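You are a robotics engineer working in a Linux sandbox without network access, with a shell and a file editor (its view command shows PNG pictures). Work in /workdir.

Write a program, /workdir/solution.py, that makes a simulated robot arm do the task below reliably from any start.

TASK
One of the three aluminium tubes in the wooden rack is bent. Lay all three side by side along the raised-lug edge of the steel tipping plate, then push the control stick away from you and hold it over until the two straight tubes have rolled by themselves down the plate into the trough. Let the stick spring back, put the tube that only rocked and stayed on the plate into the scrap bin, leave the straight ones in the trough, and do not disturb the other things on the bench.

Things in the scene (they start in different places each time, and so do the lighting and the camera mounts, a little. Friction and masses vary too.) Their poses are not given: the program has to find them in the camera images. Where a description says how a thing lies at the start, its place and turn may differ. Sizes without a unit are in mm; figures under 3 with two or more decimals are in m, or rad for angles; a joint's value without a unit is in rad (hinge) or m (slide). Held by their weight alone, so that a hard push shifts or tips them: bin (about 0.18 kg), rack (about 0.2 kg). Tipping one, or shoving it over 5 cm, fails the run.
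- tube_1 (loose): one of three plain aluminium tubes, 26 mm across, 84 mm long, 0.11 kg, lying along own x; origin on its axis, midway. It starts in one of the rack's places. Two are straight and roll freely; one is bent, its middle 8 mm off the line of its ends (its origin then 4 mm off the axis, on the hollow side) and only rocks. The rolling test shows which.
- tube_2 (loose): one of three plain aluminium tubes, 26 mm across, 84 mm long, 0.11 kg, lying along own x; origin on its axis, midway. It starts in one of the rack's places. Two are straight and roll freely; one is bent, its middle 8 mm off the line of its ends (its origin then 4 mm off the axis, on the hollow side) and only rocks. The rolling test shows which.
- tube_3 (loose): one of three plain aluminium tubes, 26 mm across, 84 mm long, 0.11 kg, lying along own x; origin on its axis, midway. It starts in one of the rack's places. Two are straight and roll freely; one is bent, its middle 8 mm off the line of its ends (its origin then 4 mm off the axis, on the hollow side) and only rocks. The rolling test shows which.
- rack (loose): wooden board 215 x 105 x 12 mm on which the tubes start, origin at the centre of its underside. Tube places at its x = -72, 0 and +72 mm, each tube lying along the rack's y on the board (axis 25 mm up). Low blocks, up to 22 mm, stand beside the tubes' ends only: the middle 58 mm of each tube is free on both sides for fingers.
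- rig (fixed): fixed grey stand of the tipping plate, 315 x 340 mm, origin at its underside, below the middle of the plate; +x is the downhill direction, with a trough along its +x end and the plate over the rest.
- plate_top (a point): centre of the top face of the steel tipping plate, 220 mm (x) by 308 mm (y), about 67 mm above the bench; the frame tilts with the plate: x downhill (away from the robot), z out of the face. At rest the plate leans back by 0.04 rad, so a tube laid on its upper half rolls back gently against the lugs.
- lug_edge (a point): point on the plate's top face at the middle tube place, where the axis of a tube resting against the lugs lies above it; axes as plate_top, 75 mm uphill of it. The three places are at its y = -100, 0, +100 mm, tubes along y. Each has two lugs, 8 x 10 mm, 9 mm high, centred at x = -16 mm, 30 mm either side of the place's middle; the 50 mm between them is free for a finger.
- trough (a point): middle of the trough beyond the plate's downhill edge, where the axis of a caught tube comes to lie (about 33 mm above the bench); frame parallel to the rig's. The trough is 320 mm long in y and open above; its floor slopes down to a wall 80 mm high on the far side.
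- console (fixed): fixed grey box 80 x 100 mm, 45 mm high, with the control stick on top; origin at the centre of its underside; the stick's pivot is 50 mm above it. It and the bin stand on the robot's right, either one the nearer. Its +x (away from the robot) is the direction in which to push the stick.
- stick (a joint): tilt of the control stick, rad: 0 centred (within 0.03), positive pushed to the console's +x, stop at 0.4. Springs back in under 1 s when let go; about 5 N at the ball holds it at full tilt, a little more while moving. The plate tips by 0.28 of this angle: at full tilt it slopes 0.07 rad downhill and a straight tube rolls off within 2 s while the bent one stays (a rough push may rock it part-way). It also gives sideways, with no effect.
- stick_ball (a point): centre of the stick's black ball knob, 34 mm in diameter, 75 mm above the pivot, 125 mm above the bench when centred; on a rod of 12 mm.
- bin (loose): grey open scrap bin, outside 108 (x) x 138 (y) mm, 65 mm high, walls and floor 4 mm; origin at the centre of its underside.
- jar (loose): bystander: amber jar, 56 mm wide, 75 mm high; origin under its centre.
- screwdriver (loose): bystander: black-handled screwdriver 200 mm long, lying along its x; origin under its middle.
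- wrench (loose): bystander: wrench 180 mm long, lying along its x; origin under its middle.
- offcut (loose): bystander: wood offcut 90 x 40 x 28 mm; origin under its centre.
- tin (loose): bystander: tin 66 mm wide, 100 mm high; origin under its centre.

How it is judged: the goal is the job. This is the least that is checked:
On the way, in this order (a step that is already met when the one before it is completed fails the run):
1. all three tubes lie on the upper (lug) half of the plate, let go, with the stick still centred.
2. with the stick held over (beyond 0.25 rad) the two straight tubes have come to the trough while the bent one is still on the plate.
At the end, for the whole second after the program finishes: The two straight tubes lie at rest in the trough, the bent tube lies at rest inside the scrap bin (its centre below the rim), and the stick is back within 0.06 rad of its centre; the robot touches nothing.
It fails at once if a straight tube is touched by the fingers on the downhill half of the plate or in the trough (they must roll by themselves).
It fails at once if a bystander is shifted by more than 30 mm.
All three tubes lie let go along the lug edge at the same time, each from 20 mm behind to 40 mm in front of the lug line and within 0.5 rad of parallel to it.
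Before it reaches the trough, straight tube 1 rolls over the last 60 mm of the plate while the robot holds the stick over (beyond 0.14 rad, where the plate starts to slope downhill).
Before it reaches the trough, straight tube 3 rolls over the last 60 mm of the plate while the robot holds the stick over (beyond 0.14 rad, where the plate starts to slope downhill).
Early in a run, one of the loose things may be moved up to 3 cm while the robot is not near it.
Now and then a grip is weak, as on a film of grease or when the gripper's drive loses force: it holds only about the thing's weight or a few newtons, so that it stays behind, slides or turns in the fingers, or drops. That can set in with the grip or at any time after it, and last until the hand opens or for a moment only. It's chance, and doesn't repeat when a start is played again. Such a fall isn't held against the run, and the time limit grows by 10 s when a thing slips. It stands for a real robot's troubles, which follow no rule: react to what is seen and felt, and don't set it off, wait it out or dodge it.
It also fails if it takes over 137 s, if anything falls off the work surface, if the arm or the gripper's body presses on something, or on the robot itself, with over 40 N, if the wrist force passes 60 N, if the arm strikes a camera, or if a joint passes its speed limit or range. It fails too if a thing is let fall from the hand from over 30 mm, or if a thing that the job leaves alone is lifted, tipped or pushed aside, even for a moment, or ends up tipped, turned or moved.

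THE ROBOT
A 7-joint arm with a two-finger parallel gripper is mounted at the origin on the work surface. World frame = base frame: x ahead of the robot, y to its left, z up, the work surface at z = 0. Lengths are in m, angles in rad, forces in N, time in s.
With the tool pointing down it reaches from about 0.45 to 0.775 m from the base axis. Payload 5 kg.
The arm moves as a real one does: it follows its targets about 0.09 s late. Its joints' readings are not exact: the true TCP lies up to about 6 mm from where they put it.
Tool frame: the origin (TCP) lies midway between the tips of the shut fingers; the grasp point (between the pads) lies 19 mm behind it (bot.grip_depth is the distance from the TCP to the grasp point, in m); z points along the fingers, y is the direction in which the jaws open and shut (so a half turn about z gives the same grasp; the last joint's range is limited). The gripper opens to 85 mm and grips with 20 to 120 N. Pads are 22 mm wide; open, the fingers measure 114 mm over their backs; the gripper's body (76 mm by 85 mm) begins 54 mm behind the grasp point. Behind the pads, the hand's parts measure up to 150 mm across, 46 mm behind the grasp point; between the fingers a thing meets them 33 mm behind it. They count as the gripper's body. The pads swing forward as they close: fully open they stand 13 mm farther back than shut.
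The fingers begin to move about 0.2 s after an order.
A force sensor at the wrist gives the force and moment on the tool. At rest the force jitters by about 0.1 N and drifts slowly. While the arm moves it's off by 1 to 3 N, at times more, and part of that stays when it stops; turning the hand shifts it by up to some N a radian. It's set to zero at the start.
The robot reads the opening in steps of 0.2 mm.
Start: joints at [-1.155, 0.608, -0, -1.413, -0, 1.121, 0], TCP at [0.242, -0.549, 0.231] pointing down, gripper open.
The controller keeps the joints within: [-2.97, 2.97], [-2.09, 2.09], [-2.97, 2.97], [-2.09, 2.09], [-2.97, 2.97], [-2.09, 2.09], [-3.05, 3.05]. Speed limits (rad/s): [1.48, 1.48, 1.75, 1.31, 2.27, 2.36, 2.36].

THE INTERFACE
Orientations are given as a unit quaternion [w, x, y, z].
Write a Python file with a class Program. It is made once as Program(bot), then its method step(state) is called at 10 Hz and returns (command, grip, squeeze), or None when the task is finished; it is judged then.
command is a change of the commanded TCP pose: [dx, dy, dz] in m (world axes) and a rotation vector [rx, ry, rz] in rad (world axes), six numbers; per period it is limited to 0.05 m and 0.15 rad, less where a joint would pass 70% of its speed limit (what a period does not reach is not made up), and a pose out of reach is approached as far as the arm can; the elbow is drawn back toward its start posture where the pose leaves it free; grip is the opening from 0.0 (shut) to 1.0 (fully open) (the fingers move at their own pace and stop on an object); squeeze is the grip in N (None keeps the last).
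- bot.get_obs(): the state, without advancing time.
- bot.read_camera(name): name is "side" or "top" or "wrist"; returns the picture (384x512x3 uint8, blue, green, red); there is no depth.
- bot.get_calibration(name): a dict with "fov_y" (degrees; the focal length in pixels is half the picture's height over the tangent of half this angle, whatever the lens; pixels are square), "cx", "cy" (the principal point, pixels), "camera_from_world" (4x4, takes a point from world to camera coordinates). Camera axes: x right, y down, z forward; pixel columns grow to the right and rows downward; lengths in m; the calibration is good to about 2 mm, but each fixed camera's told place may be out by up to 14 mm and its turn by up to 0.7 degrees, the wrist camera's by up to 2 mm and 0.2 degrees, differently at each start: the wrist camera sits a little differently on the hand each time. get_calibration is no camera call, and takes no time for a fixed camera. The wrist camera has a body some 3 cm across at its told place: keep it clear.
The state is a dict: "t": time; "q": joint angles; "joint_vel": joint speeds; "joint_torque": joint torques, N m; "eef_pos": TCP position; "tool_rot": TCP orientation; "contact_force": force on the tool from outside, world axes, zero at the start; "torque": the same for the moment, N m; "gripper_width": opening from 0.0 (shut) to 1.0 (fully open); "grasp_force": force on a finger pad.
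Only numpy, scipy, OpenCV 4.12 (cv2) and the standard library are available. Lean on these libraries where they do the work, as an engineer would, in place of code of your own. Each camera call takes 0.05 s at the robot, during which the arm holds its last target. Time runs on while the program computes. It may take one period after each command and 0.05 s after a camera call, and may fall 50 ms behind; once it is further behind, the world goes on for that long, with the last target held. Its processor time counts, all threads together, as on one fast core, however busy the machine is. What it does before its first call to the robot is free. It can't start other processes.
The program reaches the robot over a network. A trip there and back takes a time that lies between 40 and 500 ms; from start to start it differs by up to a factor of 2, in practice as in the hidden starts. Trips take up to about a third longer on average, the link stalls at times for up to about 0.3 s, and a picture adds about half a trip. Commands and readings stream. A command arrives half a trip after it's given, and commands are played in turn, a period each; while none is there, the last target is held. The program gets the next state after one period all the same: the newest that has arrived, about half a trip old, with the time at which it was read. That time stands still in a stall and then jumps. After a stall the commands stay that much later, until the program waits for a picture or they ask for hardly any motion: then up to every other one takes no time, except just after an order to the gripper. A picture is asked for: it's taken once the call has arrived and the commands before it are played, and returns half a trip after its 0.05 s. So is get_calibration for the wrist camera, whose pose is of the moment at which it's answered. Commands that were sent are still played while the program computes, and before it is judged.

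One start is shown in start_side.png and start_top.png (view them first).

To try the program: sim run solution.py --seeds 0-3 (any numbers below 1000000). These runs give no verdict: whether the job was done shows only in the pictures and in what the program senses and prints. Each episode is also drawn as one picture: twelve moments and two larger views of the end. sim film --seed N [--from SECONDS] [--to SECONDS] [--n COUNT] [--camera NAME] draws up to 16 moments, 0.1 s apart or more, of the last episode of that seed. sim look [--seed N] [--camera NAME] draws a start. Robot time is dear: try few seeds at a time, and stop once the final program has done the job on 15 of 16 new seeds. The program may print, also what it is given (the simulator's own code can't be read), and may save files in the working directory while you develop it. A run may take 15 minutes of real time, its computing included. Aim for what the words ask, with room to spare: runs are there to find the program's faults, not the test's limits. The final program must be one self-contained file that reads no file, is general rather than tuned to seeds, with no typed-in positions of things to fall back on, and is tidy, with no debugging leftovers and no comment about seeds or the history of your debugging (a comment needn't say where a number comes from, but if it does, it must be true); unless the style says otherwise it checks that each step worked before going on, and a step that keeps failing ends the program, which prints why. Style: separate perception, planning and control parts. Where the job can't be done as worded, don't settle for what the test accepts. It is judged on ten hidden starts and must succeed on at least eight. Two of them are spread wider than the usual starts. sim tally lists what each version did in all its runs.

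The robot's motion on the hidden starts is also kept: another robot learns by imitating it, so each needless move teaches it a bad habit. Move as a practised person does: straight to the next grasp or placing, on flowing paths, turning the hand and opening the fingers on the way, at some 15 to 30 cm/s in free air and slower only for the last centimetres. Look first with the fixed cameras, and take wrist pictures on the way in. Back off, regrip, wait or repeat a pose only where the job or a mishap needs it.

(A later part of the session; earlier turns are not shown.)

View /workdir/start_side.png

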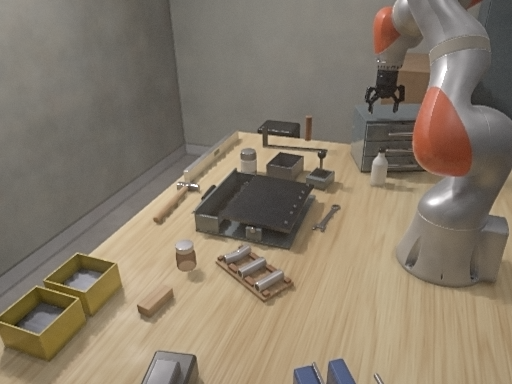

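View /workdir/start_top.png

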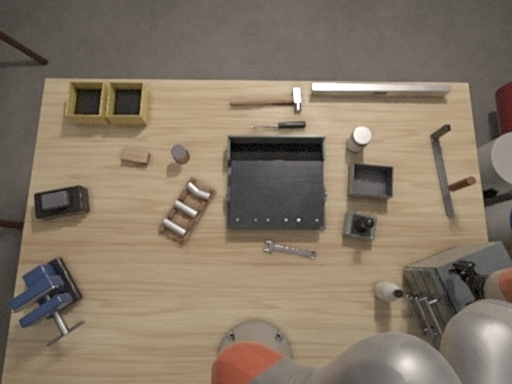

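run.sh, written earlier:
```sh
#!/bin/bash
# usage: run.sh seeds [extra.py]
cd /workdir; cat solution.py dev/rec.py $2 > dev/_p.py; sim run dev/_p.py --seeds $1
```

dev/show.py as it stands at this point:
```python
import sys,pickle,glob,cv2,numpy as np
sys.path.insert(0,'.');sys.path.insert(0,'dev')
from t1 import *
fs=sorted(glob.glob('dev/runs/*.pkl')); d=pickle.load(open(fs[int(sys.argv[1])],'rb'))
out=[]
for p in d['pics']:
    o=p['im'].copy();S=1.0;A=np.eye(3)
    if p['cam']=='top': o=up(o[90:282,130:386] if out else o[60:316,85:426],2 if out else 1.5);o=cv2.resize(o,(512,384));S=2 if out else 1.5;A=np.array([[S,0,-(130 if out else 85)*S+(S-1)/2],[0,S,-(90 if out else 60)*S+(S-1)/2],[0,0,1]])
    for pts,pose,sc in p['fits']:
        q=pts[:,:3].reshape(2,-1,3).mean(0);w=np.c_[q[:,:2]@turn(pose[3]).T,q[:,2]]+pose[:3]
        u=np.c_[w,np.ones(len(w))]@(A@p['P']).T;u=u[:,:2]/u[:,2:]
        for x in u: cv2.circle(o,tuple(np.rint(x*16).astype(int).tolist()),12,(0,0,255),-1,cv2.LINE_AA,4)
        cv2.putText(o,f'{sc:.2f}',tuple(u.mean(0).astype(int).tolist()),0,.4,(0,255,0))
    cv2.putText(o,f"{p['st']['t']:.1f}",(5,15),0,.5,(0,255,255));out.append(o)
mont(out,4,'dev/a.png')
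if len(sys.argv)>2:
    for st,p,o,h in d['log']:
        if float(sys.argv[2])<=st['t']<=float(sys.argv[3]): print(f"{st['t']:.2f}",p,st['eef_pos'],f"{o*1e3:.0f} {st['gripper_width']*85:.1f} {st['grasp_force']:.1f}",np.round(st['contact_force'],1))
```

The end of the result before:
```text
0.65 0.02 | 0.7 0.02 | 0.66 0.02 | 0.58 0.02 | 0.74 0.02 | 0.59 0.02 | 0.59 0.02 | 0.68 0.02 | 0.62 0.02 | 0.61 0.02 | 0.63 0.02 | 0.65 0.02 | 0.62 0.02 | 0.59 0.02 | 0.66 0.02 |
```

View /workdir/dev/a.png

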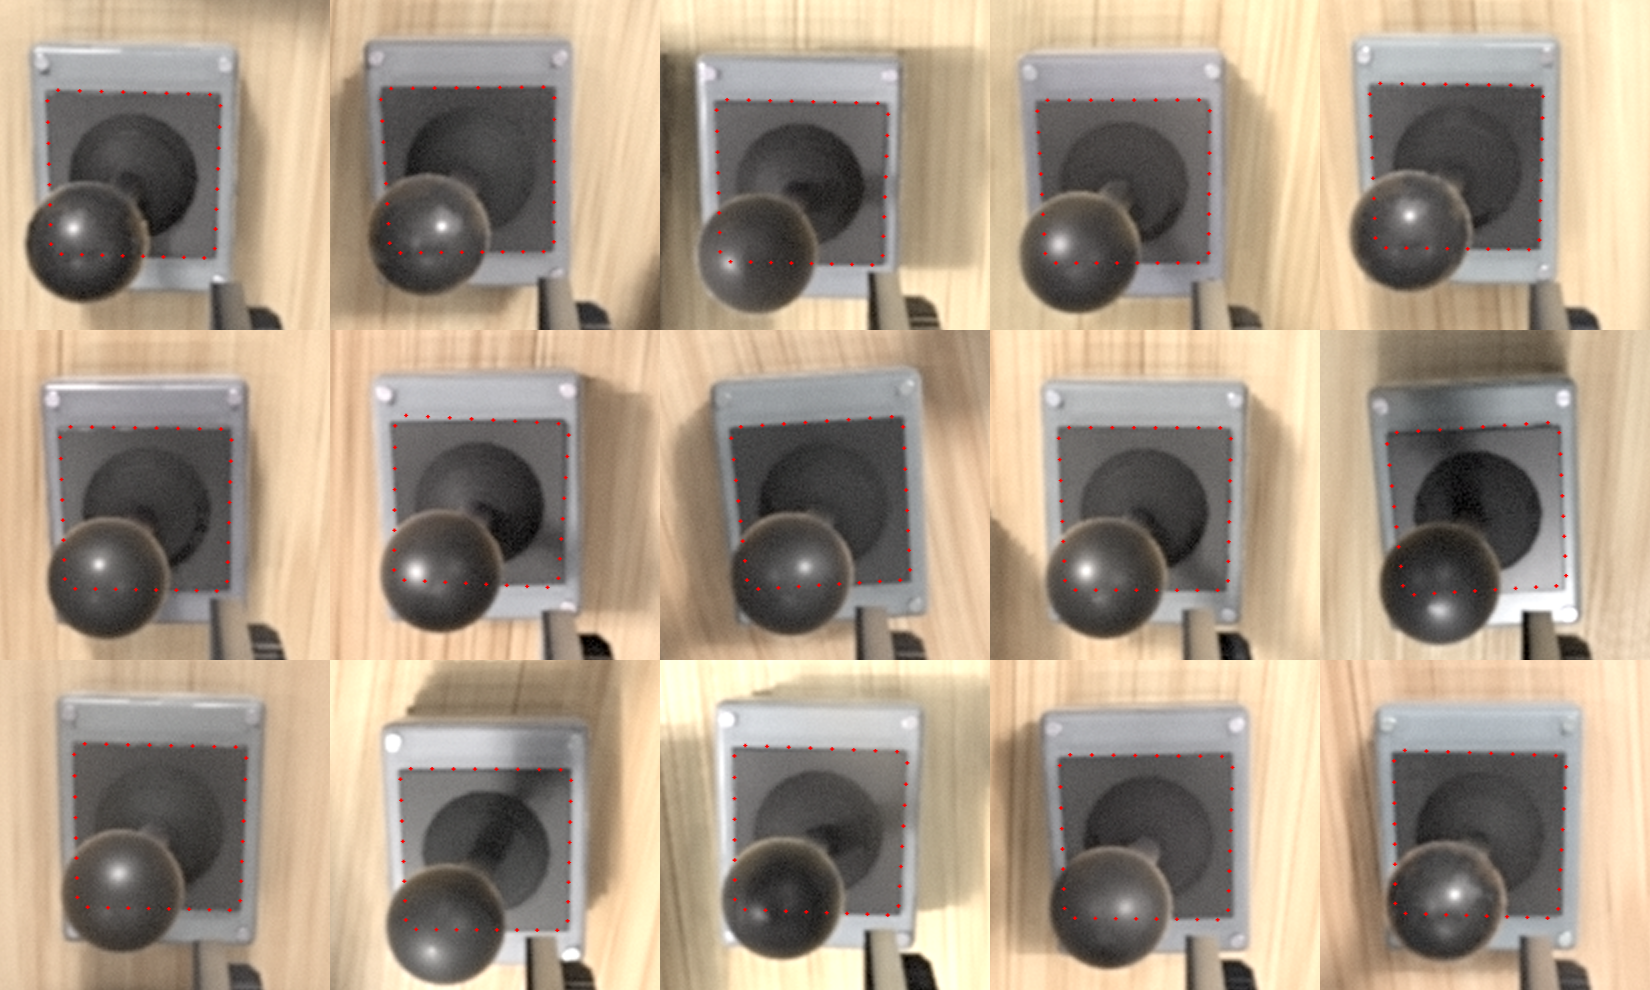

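```bash
cd /workdir; (cat dev/drop.py; echo "_PLANS=[{1:1.9,3:2.1,6:1.9}];_FORCE=0") > dev/drop4.py; dev/run.sh 11 dev/drop4.py; python3 - <<'E'
import pickle,glob,numpy as np,cv2
d=pickle.load(open(sorted(glob.glob('dev/runs/*.pkl'))[3],'rb'))
t=np.array([s['t'] for s,*_ in d['log']]);p=np.array([s['eef_pos'] for s,*_ in d['log']]);w=np.array([s['gripper_width'] for s,*_ in d['log']])
t,i=np.unique(t,return_index=True);p=p[i];w=w[i];v=np.linalg.norm(np.diff(p,axis=0),axis=1)/np.diff(t)
im=np.full((400,1900,3),255,np.uint8)
for y,x,c in((v,t[1:],(0,0,255)),(p[:,2],t,(255,0,0)),(w*.085,t,(0,150,0))): cv2.polylines(im,[np.c_[x*35,390-y*1200].astype(np.int32)],False,c)
cv2.imwrite('dev/b.png',im)
E
python3 dev/show.py -1; sed -n 345,735p solution.py; awk 'length>120{print FILENAME": "FNR}' solution.py
```

View /workdir/dev/b.png

View /workdir/dev/a.png

```text
seed 11: stopped at 11.37 s: the force at the wrist passed 60 N (11.37 s, 0.16 s of it while the program computed)
  peaks (forces smoothed over 0.04 s; joint_speed as a share of its limit): {'wrist_N': 65.1, 'joint_speed': 0.45}
  printed:
    {1: 1.9, 3: 2.1, 6: 1.9}
    inject at [ 0.438  -0.0876  0.1174 -0.1068] 10.375
seed 11 drawn, picture: /workdir/pics/film_26_11.png
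1 run
    return Outline(edges, rate)


def rack_outline():
    return Outline([e for x in RACK_PLACES for e in tube_edges(0.0, (0.008,), 2, x=x)], rate_grey)


class Tube(NamedTuple):
    pose: np.ndarray        # on the axis, midway; the tube lies along the pose's y
    score: float
    faintest_edge: float


class Layout(NamedTuple):
    plate: np.ndarray
    rack: np.ndarray
    console: np.ndarray
    bin: np.ndarray


def checked(name, fit, least):
    pose, score = fit
    if score < least:
        raise StepFailed(f"the {name} was not recognised (score {score:.2f})")
    return pose


def workspace(z, step):
    """Grid points in front of the robot that the hand can reach."""
    points = spots(np.array([REACH[1] / 2, 0, z, 0]), (REACH[1] / 2, REACH[1]), step)
    radius = np.hypot(points[:, 0], points[:, 1])
    return points[(radius > REACH[0]) & (radius < REACH[1])]


def find_layout(view):
    """Find the plate, the rack, the console and the bin in the top picture."""
    def find(name, outline, points, yaws, least):
        if not len(points):
            raise StepFailed(f"no sign of the {name}")
        pose = outline.search(view, poses_at(points, yaws))
        return checked(name, outline.refine(view, pose, (0.005, 0.005, 0, 0.08)), least)

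    rig = find("rig", rig_outline(), unlike_bench(view, workspace(0.0, 0.016), PLATE_Z), ladder(0.6, 0.1), 0.4)
    plate = find_plate(view, at_height(rig, PLATE_Z), 0.012, (0.003, 0.006), free_height=False)
    bench = workspace(0.0, 0.008)
    bench = bench[~over_rig(plate, bench, 0.03)]
    rack = find("rack", rack_outline(), grey_ones(view, bench + (0, 0, RACK_AXIS_Z)), ladder(1.5, 0.12), 0.35)
    right = bench[(bench[:, 1] < plate[1]) & (distance(bench, plate) < WORK_AREA)]
    scrap_bin = find("bin", bin_outline((0.008,)), unlike_bench(view, right, BIN_SIZE[2]), ladder(0.75, 0.15), 0.25)
    from_bin = distance(right, scrap_bin)
    console = find("console", console_outline(0.007), right[(from_bin > 0.08) & (from_bin < 0.35)],
                   ladder(0.6, 0.2), 0.2)
    return Layout(plate, rack, console, scrap_bin)


def find_plate(view, guess, reach, gaps, free_height):
    pose = plate_outline((0.005,)).search(view, poses_near(guess, reach, 0.004, 0.05, 0.025))
    steps = (0.003, 0.003, 0.004 * free_height, 0.015)
    pose = plate_outline((0.002, 0.004)).refine(view, pose, steps)[0]
    return checked("plate", plate_outline(gaps).refine(view, pose, np.array(steps) / 2), 0.15)


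def find_console(view, guess):
    """Locate the console in a wrist picture."""
    pose = panel_outline((0.003,)).search(view, poses_near(guess, 0.03, 0.0025, 0.3, 0.075))
    return checked("console", panel_outline((0.001, 0.002)).refine(view, pose, (0.002, 0.002, 0, 0.04)), 0.2)


def find_bin(view, guess):
    """Locate the bin's rim in a wrist picture; the bin may have been moved since the guess."""
    pose = bin_outline((0.005,)).search(view, poses_near(guess, 0.05, 0.005, 0.4, 0.1))
    return checked("bin", bin_outline((0.0015, 0.003)).refine(view, pose, (0.003, 0.003, 0, 0.05)), 0.2)


def fit_tube(view, guess):
    """The best fit of a straight or bent tube close to a guess."""
    pixel = np.linalg.norm(view.eye - guess[:3]) / view.focal
    slant = np.abs(local(guess, view.eye)[1] + np.array([1, -1]) * TUBE_LENGTH / 2) / (view.eye[2] - guess[2])
    gaps = (max(0.0025, pixel), 0.007)
    fits = []
    for bend in (0.0, -TUBE_BEND, TUBE_BEND):
        poses = poses_near(offset(guess, x=bend / 2), (0.004, 0.008), 0.002, 0.14, 0.07)
        scores = tube_outline(bend, gaps, 4, slant).scores(view, poses)
        fits.append((scores.max(), bend, poses[scores.argmax()]))
    _, bend, pose = max(fits, key=lambda fit: fit[0])
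    pose, score = tube_outline(bend, gaps, 4, slant).refine(view, pose, (0.0015, 0.002, 0, 0.04))
    return Tube(pose, score, tube_outline(bend, gaps, 4, slant, strict=True).score(view, pose[None])[0])


def find_tubes(view, points, yaws, most=3, least=0.53):
    """Tubes whose middles lie at any of the points, the clearest first."""
    poses = poses_at(grey_ones(view, points), yaws)
    if not len(poses):
        return []
    scores = tube_outline(0.0, (0.007,), 2).scores(view, poses)
    tubes = []
    while len(tubes) < most and scores.max() > 0.7 * least:
        guess = poses[scores.argmax()]
        tube = fit_tube(view, guess)
        scores[within(guess, TUBE_CLAIM, poses)] = 0
        if tube.score > least:
            tubes = sorted(tubes + [tube], key=lambda t: -t.score)
            tubes = [t for i, t in enumerate(tubes) if not any(within(u.pose, TUBE_CLAIM, t.pose) for u in tubes[:i])]
    return tubes


def tubes_on_plate(view, plate, yaw_reach=1.5):
    points = spots(plate, np.array(PLATE_SIZE) / 2 - 0.01, 0.007)
    points[:, 2] += TUBE_RADIUS + PLATE_LEAN * local(plate, points)[:, 0]
    return find_tubes(view, points, plate[3] + ladder(yaw_reach, 0.2))


def tubes_in_trough(view, plate):
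    middle = offset(plate, x=TROUGH_X, z=TROUGH_Z - PLATE_Z)
    return find_tubes(view, spots(middle, (0.02, 0.125), 0.005), plate[3] + ladder(0.15, 0.15))


def tubes_in_bin(view, scrap_bin, least):
    middle = offset(scrap_bin, z=BIN_WALL + TUBE_RADIUS)
    return find_tubes(view, spots(middle, (0.036, 0.05), 0.006), ladder(1.5, 0.2), 1, least)


def tubes_on_bench(view, layout):
    """Tubes on the bench or in the rack. Blanks the console and the trough's wall, whose rims resemble one."""
    view.hide_box(offset(layout.plate, x=RIG_X[1], z=-PLATE_Z), (0.04, RIG_WIDTH, RIG_WALL_Z))
    view.hide_box(layout.console, CONSOLE_SIZE)
    points = workspace(layout.rack[2] - TUBE_RADIUS / 2, 0.007)
    points = points[~over_rig(layout.plate, points, -0.005) & (distance(points, layout.plate) < WORK_AREA)]
    return [tube for tube in find_tubes(view, points, ladder(1.5, 0.2), 6, 0.45) if tube.faintest_edge > 0.05]


class Cameras:
    """Takes pictures while the arm stands still."""

    def __init__(self, bot):
        self.bot = bot
        self.top_lens = bot.get_calibration("top")
        self.wrist_lens = bot.get_calibration("wrist")
        self.wrist_from_tool = np.array(self.wrist_lens["camera_from_world"]) @ tool_frame(bot.get_obs())
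        self.top_from_world = np.array(self.top_lens["camera_from_world"])

    def top(self):
        view = View(self.bot.read_camera("top"), self.top_lens, self.top_from_world)
        view.hide_arm(self.bot.get_obs())
        return view

    def wrist(self, holding=False):
        image, state = self.bot.read_camera("wrist"), self.bot.get_obs()
        view = View(image, self.wrist_lens, self.wrist_from_tool @ np.linalg.inv(tool_frame(state)))
        view.hide_hand(state, holding)
        return view


# -------------------------------------------------------------------------------- Planning

CRUISE, RADIAL_SPEED, TURN_SPEED, TOUCH_SPEED, ACCELERATION = 0.28, 0.17, 1.2, 0.03, 0.7
CARRY_Z, OVER_BIN_Z, OVER_STICK_Z, SURVEY_Z, SEARCH_Z = 0.118, 0.14, 0.17, 0.19, 0.22
TIP_BELOW_AXIS = 0.005          # the fingertips stop short of what the tube lies on
TIP_CLEARANCE = 0.004
OPENING, BIN_OPENING = 0.048, 0.036
SET_DOWN_GAP, LUG_GAP = 0.001, 0.011
STICK_TILT = 0.37               # just short of the stop
LOADED_TILT = -0.1              # the weight of three tubes on the plate draws the stick back
BIN_RELEASE_Z = 0.023           # any lower and the knuckles would meet the bin's rim
NEAREST_UPRIGHT = 0.43          # closer to the base than this the hand has to lean
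TWIST_LIMIT = 2.95              # of the last joint


def hand_rotation(pose):
    """The hand points down, its jaws along the pose's x and its camera on the pose's left."""
    radius = np.hypot(*pose[:2])
    lean = np.clip((NEAREST_UPRIGHT - radius) / HAND_LENGTH, 0, 0.35)
    tangent = np.array([-pose[1], pose[0], 0]) / radius
    return Rotation.from_rotvec(lean * tangent) * Rotation.from_euler("xz", (np.pi, pose[3] + np.pi / 2))


def rounded(corners, radius):
    """Dense points along a polyline whose corners are cut by parabolas."""
    points, u = [corners[:1]], np.linspace(0, 1, 25)[:, None]
    lengths = np.linalg.norm(np.diff(corners[:, :3], axis=0), axis=1) + 1e-9
    share = np.full(len(lengths), 0.5)
    share[[0, -1]] = 0.7
    cut = np.minimum(radius / lengths, share)
    for i, corner in enumerate(corners[1:-1]):
        enter = corner + cut[i] * (corners[i] - corner)
        leave = corner + cut[i + 1] * (corners[i + 2] - corner)
        points.append(np.linspace(points[-1][-1], enter, 40)[1:])
        points.append(((1 - u) ** 2 * enter + 2 * u * (1 - u) * corner + u ** 2 * leave)[1:])
    points.append(np.linspace(points[-1][-1], corners[-1], 60)[1:])
    return np.concatenate(points)


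def trajectory(corners, speed=CRUISE, gentle_start=False, gentle_end=False):
    """Poses, one per period, from rest to rest along a rounded path."""
    path = rounded(np.array(corners), 0.07)
    metric = (1, 1, 1, 0.02)
    path = path[np.r_[True, np.linalg.norm(np.diff(path, axis=0) * metric, axis=1) > 1e-7]]
    if len(path) < 3:
        return path[-1:]
    ds = np.linalg.norm(np.diff(path, axis=0) * metric, axis=1)
    s = np.r_[0, np.cumsum(ds)]
    heading = np.gradient(path, s, axis=0)
    curvature = np.linalg.norm(np.gradient(heading[:, :3], s, axis=0), axis=1)
    outward = np.gradient(np.hypot(path[:, 0], path[:, 1]), s)
    limit = 1 / np.max([np.full(len(s), 1 / speed), np.abs(outward) / RADIAL_SPEED,
                        np.abs(heading[:, 3]) / TURN_SPEED, np.sqrt(curvature / (1.5 * ACCELERATION))], axis=0)
    for gentle, gone in ((gentle_start, s), (gentle_end, s[-1] - s)):
        if gentle:
            limit = np.minimum(limit, TOUCH_SPEED + 4 * gone)
    limit[[0, -1]] = 0
    v = np.sqrt(np.min(limit ** 2 + 2 * ACCELERATION * np.abs(s[:, None] - s), axis=1))
    t = np.r_[0, np.cumsum(2 * ds / (v[1:] + v[:-1]))]
    ticks = np.linspace(0, t[-1], int(np.ceil(t[-1] / PERIOD)) + 1)
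    poses = np.stack([np.interp(ticks, t, column) for column in path.T], axis=1)
    return convolve1d(np.r_[poses, poses[-1:]], (0.2, 0.6, 0.2), axis=0, mode="nearest")


def route(start, goal, height):
    """Corners of a path that rises to a height, crosses outside the arm's inner limit and comes down."""
    up, down = at_height(start, max(start[2], height)), at_height(goal, max(goal[2], height))
    corners = [start, up] if up[2] > start[2] + 0.01 else [start]
    middle = (up + down) / 2
    least = min(NEAREST_UPRIGHT, np.hypot(*start[:2]), np.hypot(*goal[:2]))
    if np.hypot(*middle[:2]) < least - 0.01:
        middle[:2] *= least / np.hypot(*middle[:2])
        corners.append(middle)
    return corners + ([down, goal] if down[2] > goal[2] + 0.01 else [goal])


def approach(start, goal, clearance):
    """Corners of a descent that lines up with the goal while still above it."""
    return [start, at_height(goal, (max(start[2], goal[2] + clearance) + goal[2] + clearance) / 2), goal]


def facing(pose, yaw=0.0):
    """The same grasp, turned by half turns toward a yaw and into the range of the last joint."""
    yaw += fold(pose[3] - yaw)
    twist = np.arctan2(pose[1], pose[0]) - yaw - np.pi / 2
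    if abs(twist) > TWIST_LIMIT:
        yaw += np.pi * np.sign(twist)
    return np.r_[pose[:3], yaw]


def travel_height(start, goal, layout, least):
    """The height for a crossing, raised if it passes the stick."""
    return max(least, OVER_STICK_Z) if distance(np.linspace(start, goal, 30), layout.console).min() < 0.11 else least


def obstacles(layout, tube, others):
    """Boxes (pose at the top, size) that the hand must stay above when it grasps the tube."""
    plate, rack = layout.plate, offset(layout.rack, z=-RACK_AXIS_Z)
    blocks = (RACK_SIZE[1] - RACK_FREE_WIDTH) / 2
    boxes = [(rack, (np.inf, np.inf))]      # the bench
    boxes += [(offset(other, z=TUBE_RADIUS), (2 * TUBE_RADIUS, TUBE_LENGTH)) for other in others]
    boxes += [(on_plate(plate, *lug, LUG_SIZE[2]), LUG_SIZE) for lug in LUGS]
    boxes += [(offset(rack, y=s * (RACK_SIZE[1] - blocks) / 2, z=RACK_BLOCK_Z), (RACK_SIZE[0], blocks)) for s in (-1, 1)]
    boxes += [(offset(pose, z=size[2]), size)
              for pose, size in ((rack, RACK_SIZE), (layout.console, CONSOLE_SIZE), (layout.bin, BIN_SIZE))]
    boxes.append((offset(layout.console, z=PIVOT_Z + STICK_LENGTH + BALL_RADIUS), [2 * BALL_RADIUS] * 2))
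    if not within(plate, PLATE_SIZE, tube):
        boxes.append((offset(plate, x=np.mean(RIG_X), z=RIG_WALL_Z - PLATE_Z), (np.ptp(RIG_X), RIG_WIDTH)))
    return boxes


def plan_grasp(tube, boxes):
    """The grasp nearest the tube's middle, slid along it or raised where something is in the way.
    Returns the hand's pose and how far it is from the middle."""
    def underside(span, half_thickness, behind_tips):
        half = np.array(list(itertools.product(np.linspace(-half_thickness, half_thickness, 7),
                                               np.linspace(*span, 8), [-behind_tips])))
        return hand_rotation(tube).apply(np.r_[half, half * (1, -1, 1)])

    hand = np.r_[underside((TUBE_RADIUS + 0.002, OPENING / 2 + FINGER_THICKNESS), PAD_WIDTH / 2, 0.0),
                 underside((0, OPENING / 2 + 0.033), 0.02, 0.04), underside((0, 0.043), 0.038, 0.07)]
    options = []
    for shift in ladder(0.028, 0.002):
        grasp = offset(tube, y=shift, z=-TIP_BELOW_AXIS)
        points = hand[:, :2] + grasp[:2]
        rise = max(np.max(top[2] + TIP_CLEARANCE - hand[within(top, size, points, 0.004), 2] - grasp[2], initial=0)
                   for top, size in boxes)
        options.append((20 * rise + abs(shift), rise, shift))
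    _, rise, shift = min(options)
    if rise > TUBE_RADIUS + TIP_BELOW_AXIS:
        raise GiveUp("a tube lies where the fingers have no room")
    return offset(tube, y=shift, z=rise - TIP_BELOW_AXIS), shift


def transferred(pose, source, target):
    """The pose that lies to `target` as the given one lies to `source`."""
    return offset(target, *local(source, pose), *(pose - source)[2:])


def place_of(plate, tube):
    """The place on the lug edge in which a tube lies properly, or None."""
    x, y = local(plate, tube)
    place = min(PLATE_PLACES, key=lambda p: abs(p - y))
    square = abs(fold(tube[3] - plate[3])) < 0.3
    return place if square and -0.012 < x - LUG_LINE < 0.028 and abs(y - place) < 0.012 else None


def resting(tube, layout):
    """The tube's pose with the height that its support gives it."""
    if within(layout.plate, PLATE_SIZE, tube):
        return at_height(tube, on_plate(layout.plate, *local(layout.plate, tube), TUBE_RADIUS)[2])
    if within(layout.rack, RACK_SIZE, tube):
        return at_height(tube, layout.rack[2])
    return at_height(tube, layout.rack[2] - RACK_SIZE[2])


def updated(believed, found):
    """The believed poses, each replaced by a find that lies close to it."""
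    poses, unmatched = list(believed), list(range(len(believed)))
    for new in found:
        nearest = min(unmatched, key=lambda i: distance(believed[i], new), default=None)
        if nearest is not None and distance(believed[nearest], new) < 0.05:
            poses[nearest] = new
            unmatched.remove(nearest)
    return poses


def around_ball(console, tilt):
    """The open hand, centred on the ball of the tilted stick."""
    return offset(console, x=STICK_LENGTH * np.sin(tilt), z=PIVOT_Z + STICK_LENGTH - 0.016)


def pushing_ball(console, tilt):
    """The open hand with its nearer pad holding the stick at a tilt."""
    return offset(around_ball(console, tilt), x=OPENING / 2 - BALL_RADIUS)


# --------------------------------------------------------------------------------- Control

SQUEEZE = 22.0
BUMP_FORCE, STICK_STOP_FORCE = 15.0, 9.0
HELD_WIDTH = (0.023, 0.032)
FINGER_DELAY = 2                # periods from an order until the fingers move
ATTEMPTS = 5


class Dropped(StepFailed):
    """The tube left the fingers too soon; `late` if that showed only after the order to let go."""

    def __init__(self, where, late):
        super().__init__("the tube slipped out of the fingers")
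        self.where, self.late = where, late


class Arm:
    """Plays paths and works the fingers. Its actions are generators of one command per period."""

    def __init__(self, state):
        self.state = state
        self.opening = FULL_OPENING
        self.holding = False        # a tube is meant to be in the hand
        self.watching = False       # the readings, which lag, should still show that tube
        self.rotation = Rotation.from_quat(state["tool_rot"], scalar_first=True)
        self.pose = np.r_[state["eef_pos"], self.rotation.as_euler("xyz")[2] - np.pi / 2]

    @property
    def width(self):
        return self.state["gripper_width"] * FULL_OPENING

    @property
    def force(self):
        return np.array(self.state["contact_force"])

    def command(self, pose):
        rotation = hand_rotation(pose)
        change = np.r_[pose[:3] - self.pose[:3], (rotation * self.rotation.inv()).as_rotvec()]
        self.pose, self.rotation = np.array(pose), rotation
        return change, self.opening / FULL_OPENING, SQUEEZE

    def resync(self, state):
        """At rest, take note of any motion that the controller cut short."""
        self.state = state
        if np.abs(state["joint_vel"]).max() < 0.02 and np.linalg.norm(state["eef_pos"] - self.pose[:3]) > 0.001:
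            self.pose[:3] = state["eef_pos"]
            self.rotation = Rotation.from_quat(state["tool_rot"], scalar_first=True)

    def check_tube(self):
        if self.watching and self.width < HELD_WIDTH[0]:
            late, self.holding, self.watching = not self.holding, False, False
            raise Dropped(np.r_[self.state["eef_pos"], self.pose[3]], late)
        if not self.holding and self.width > HELD_WIDTH[1]:
            self.watching = False

    def hold(self, periods):
        for _ in range(periods):
            self.check_tube()
            yield self.command(self.pose)

solution.py: 600
solution.py: 881
solution.py: 1008
```

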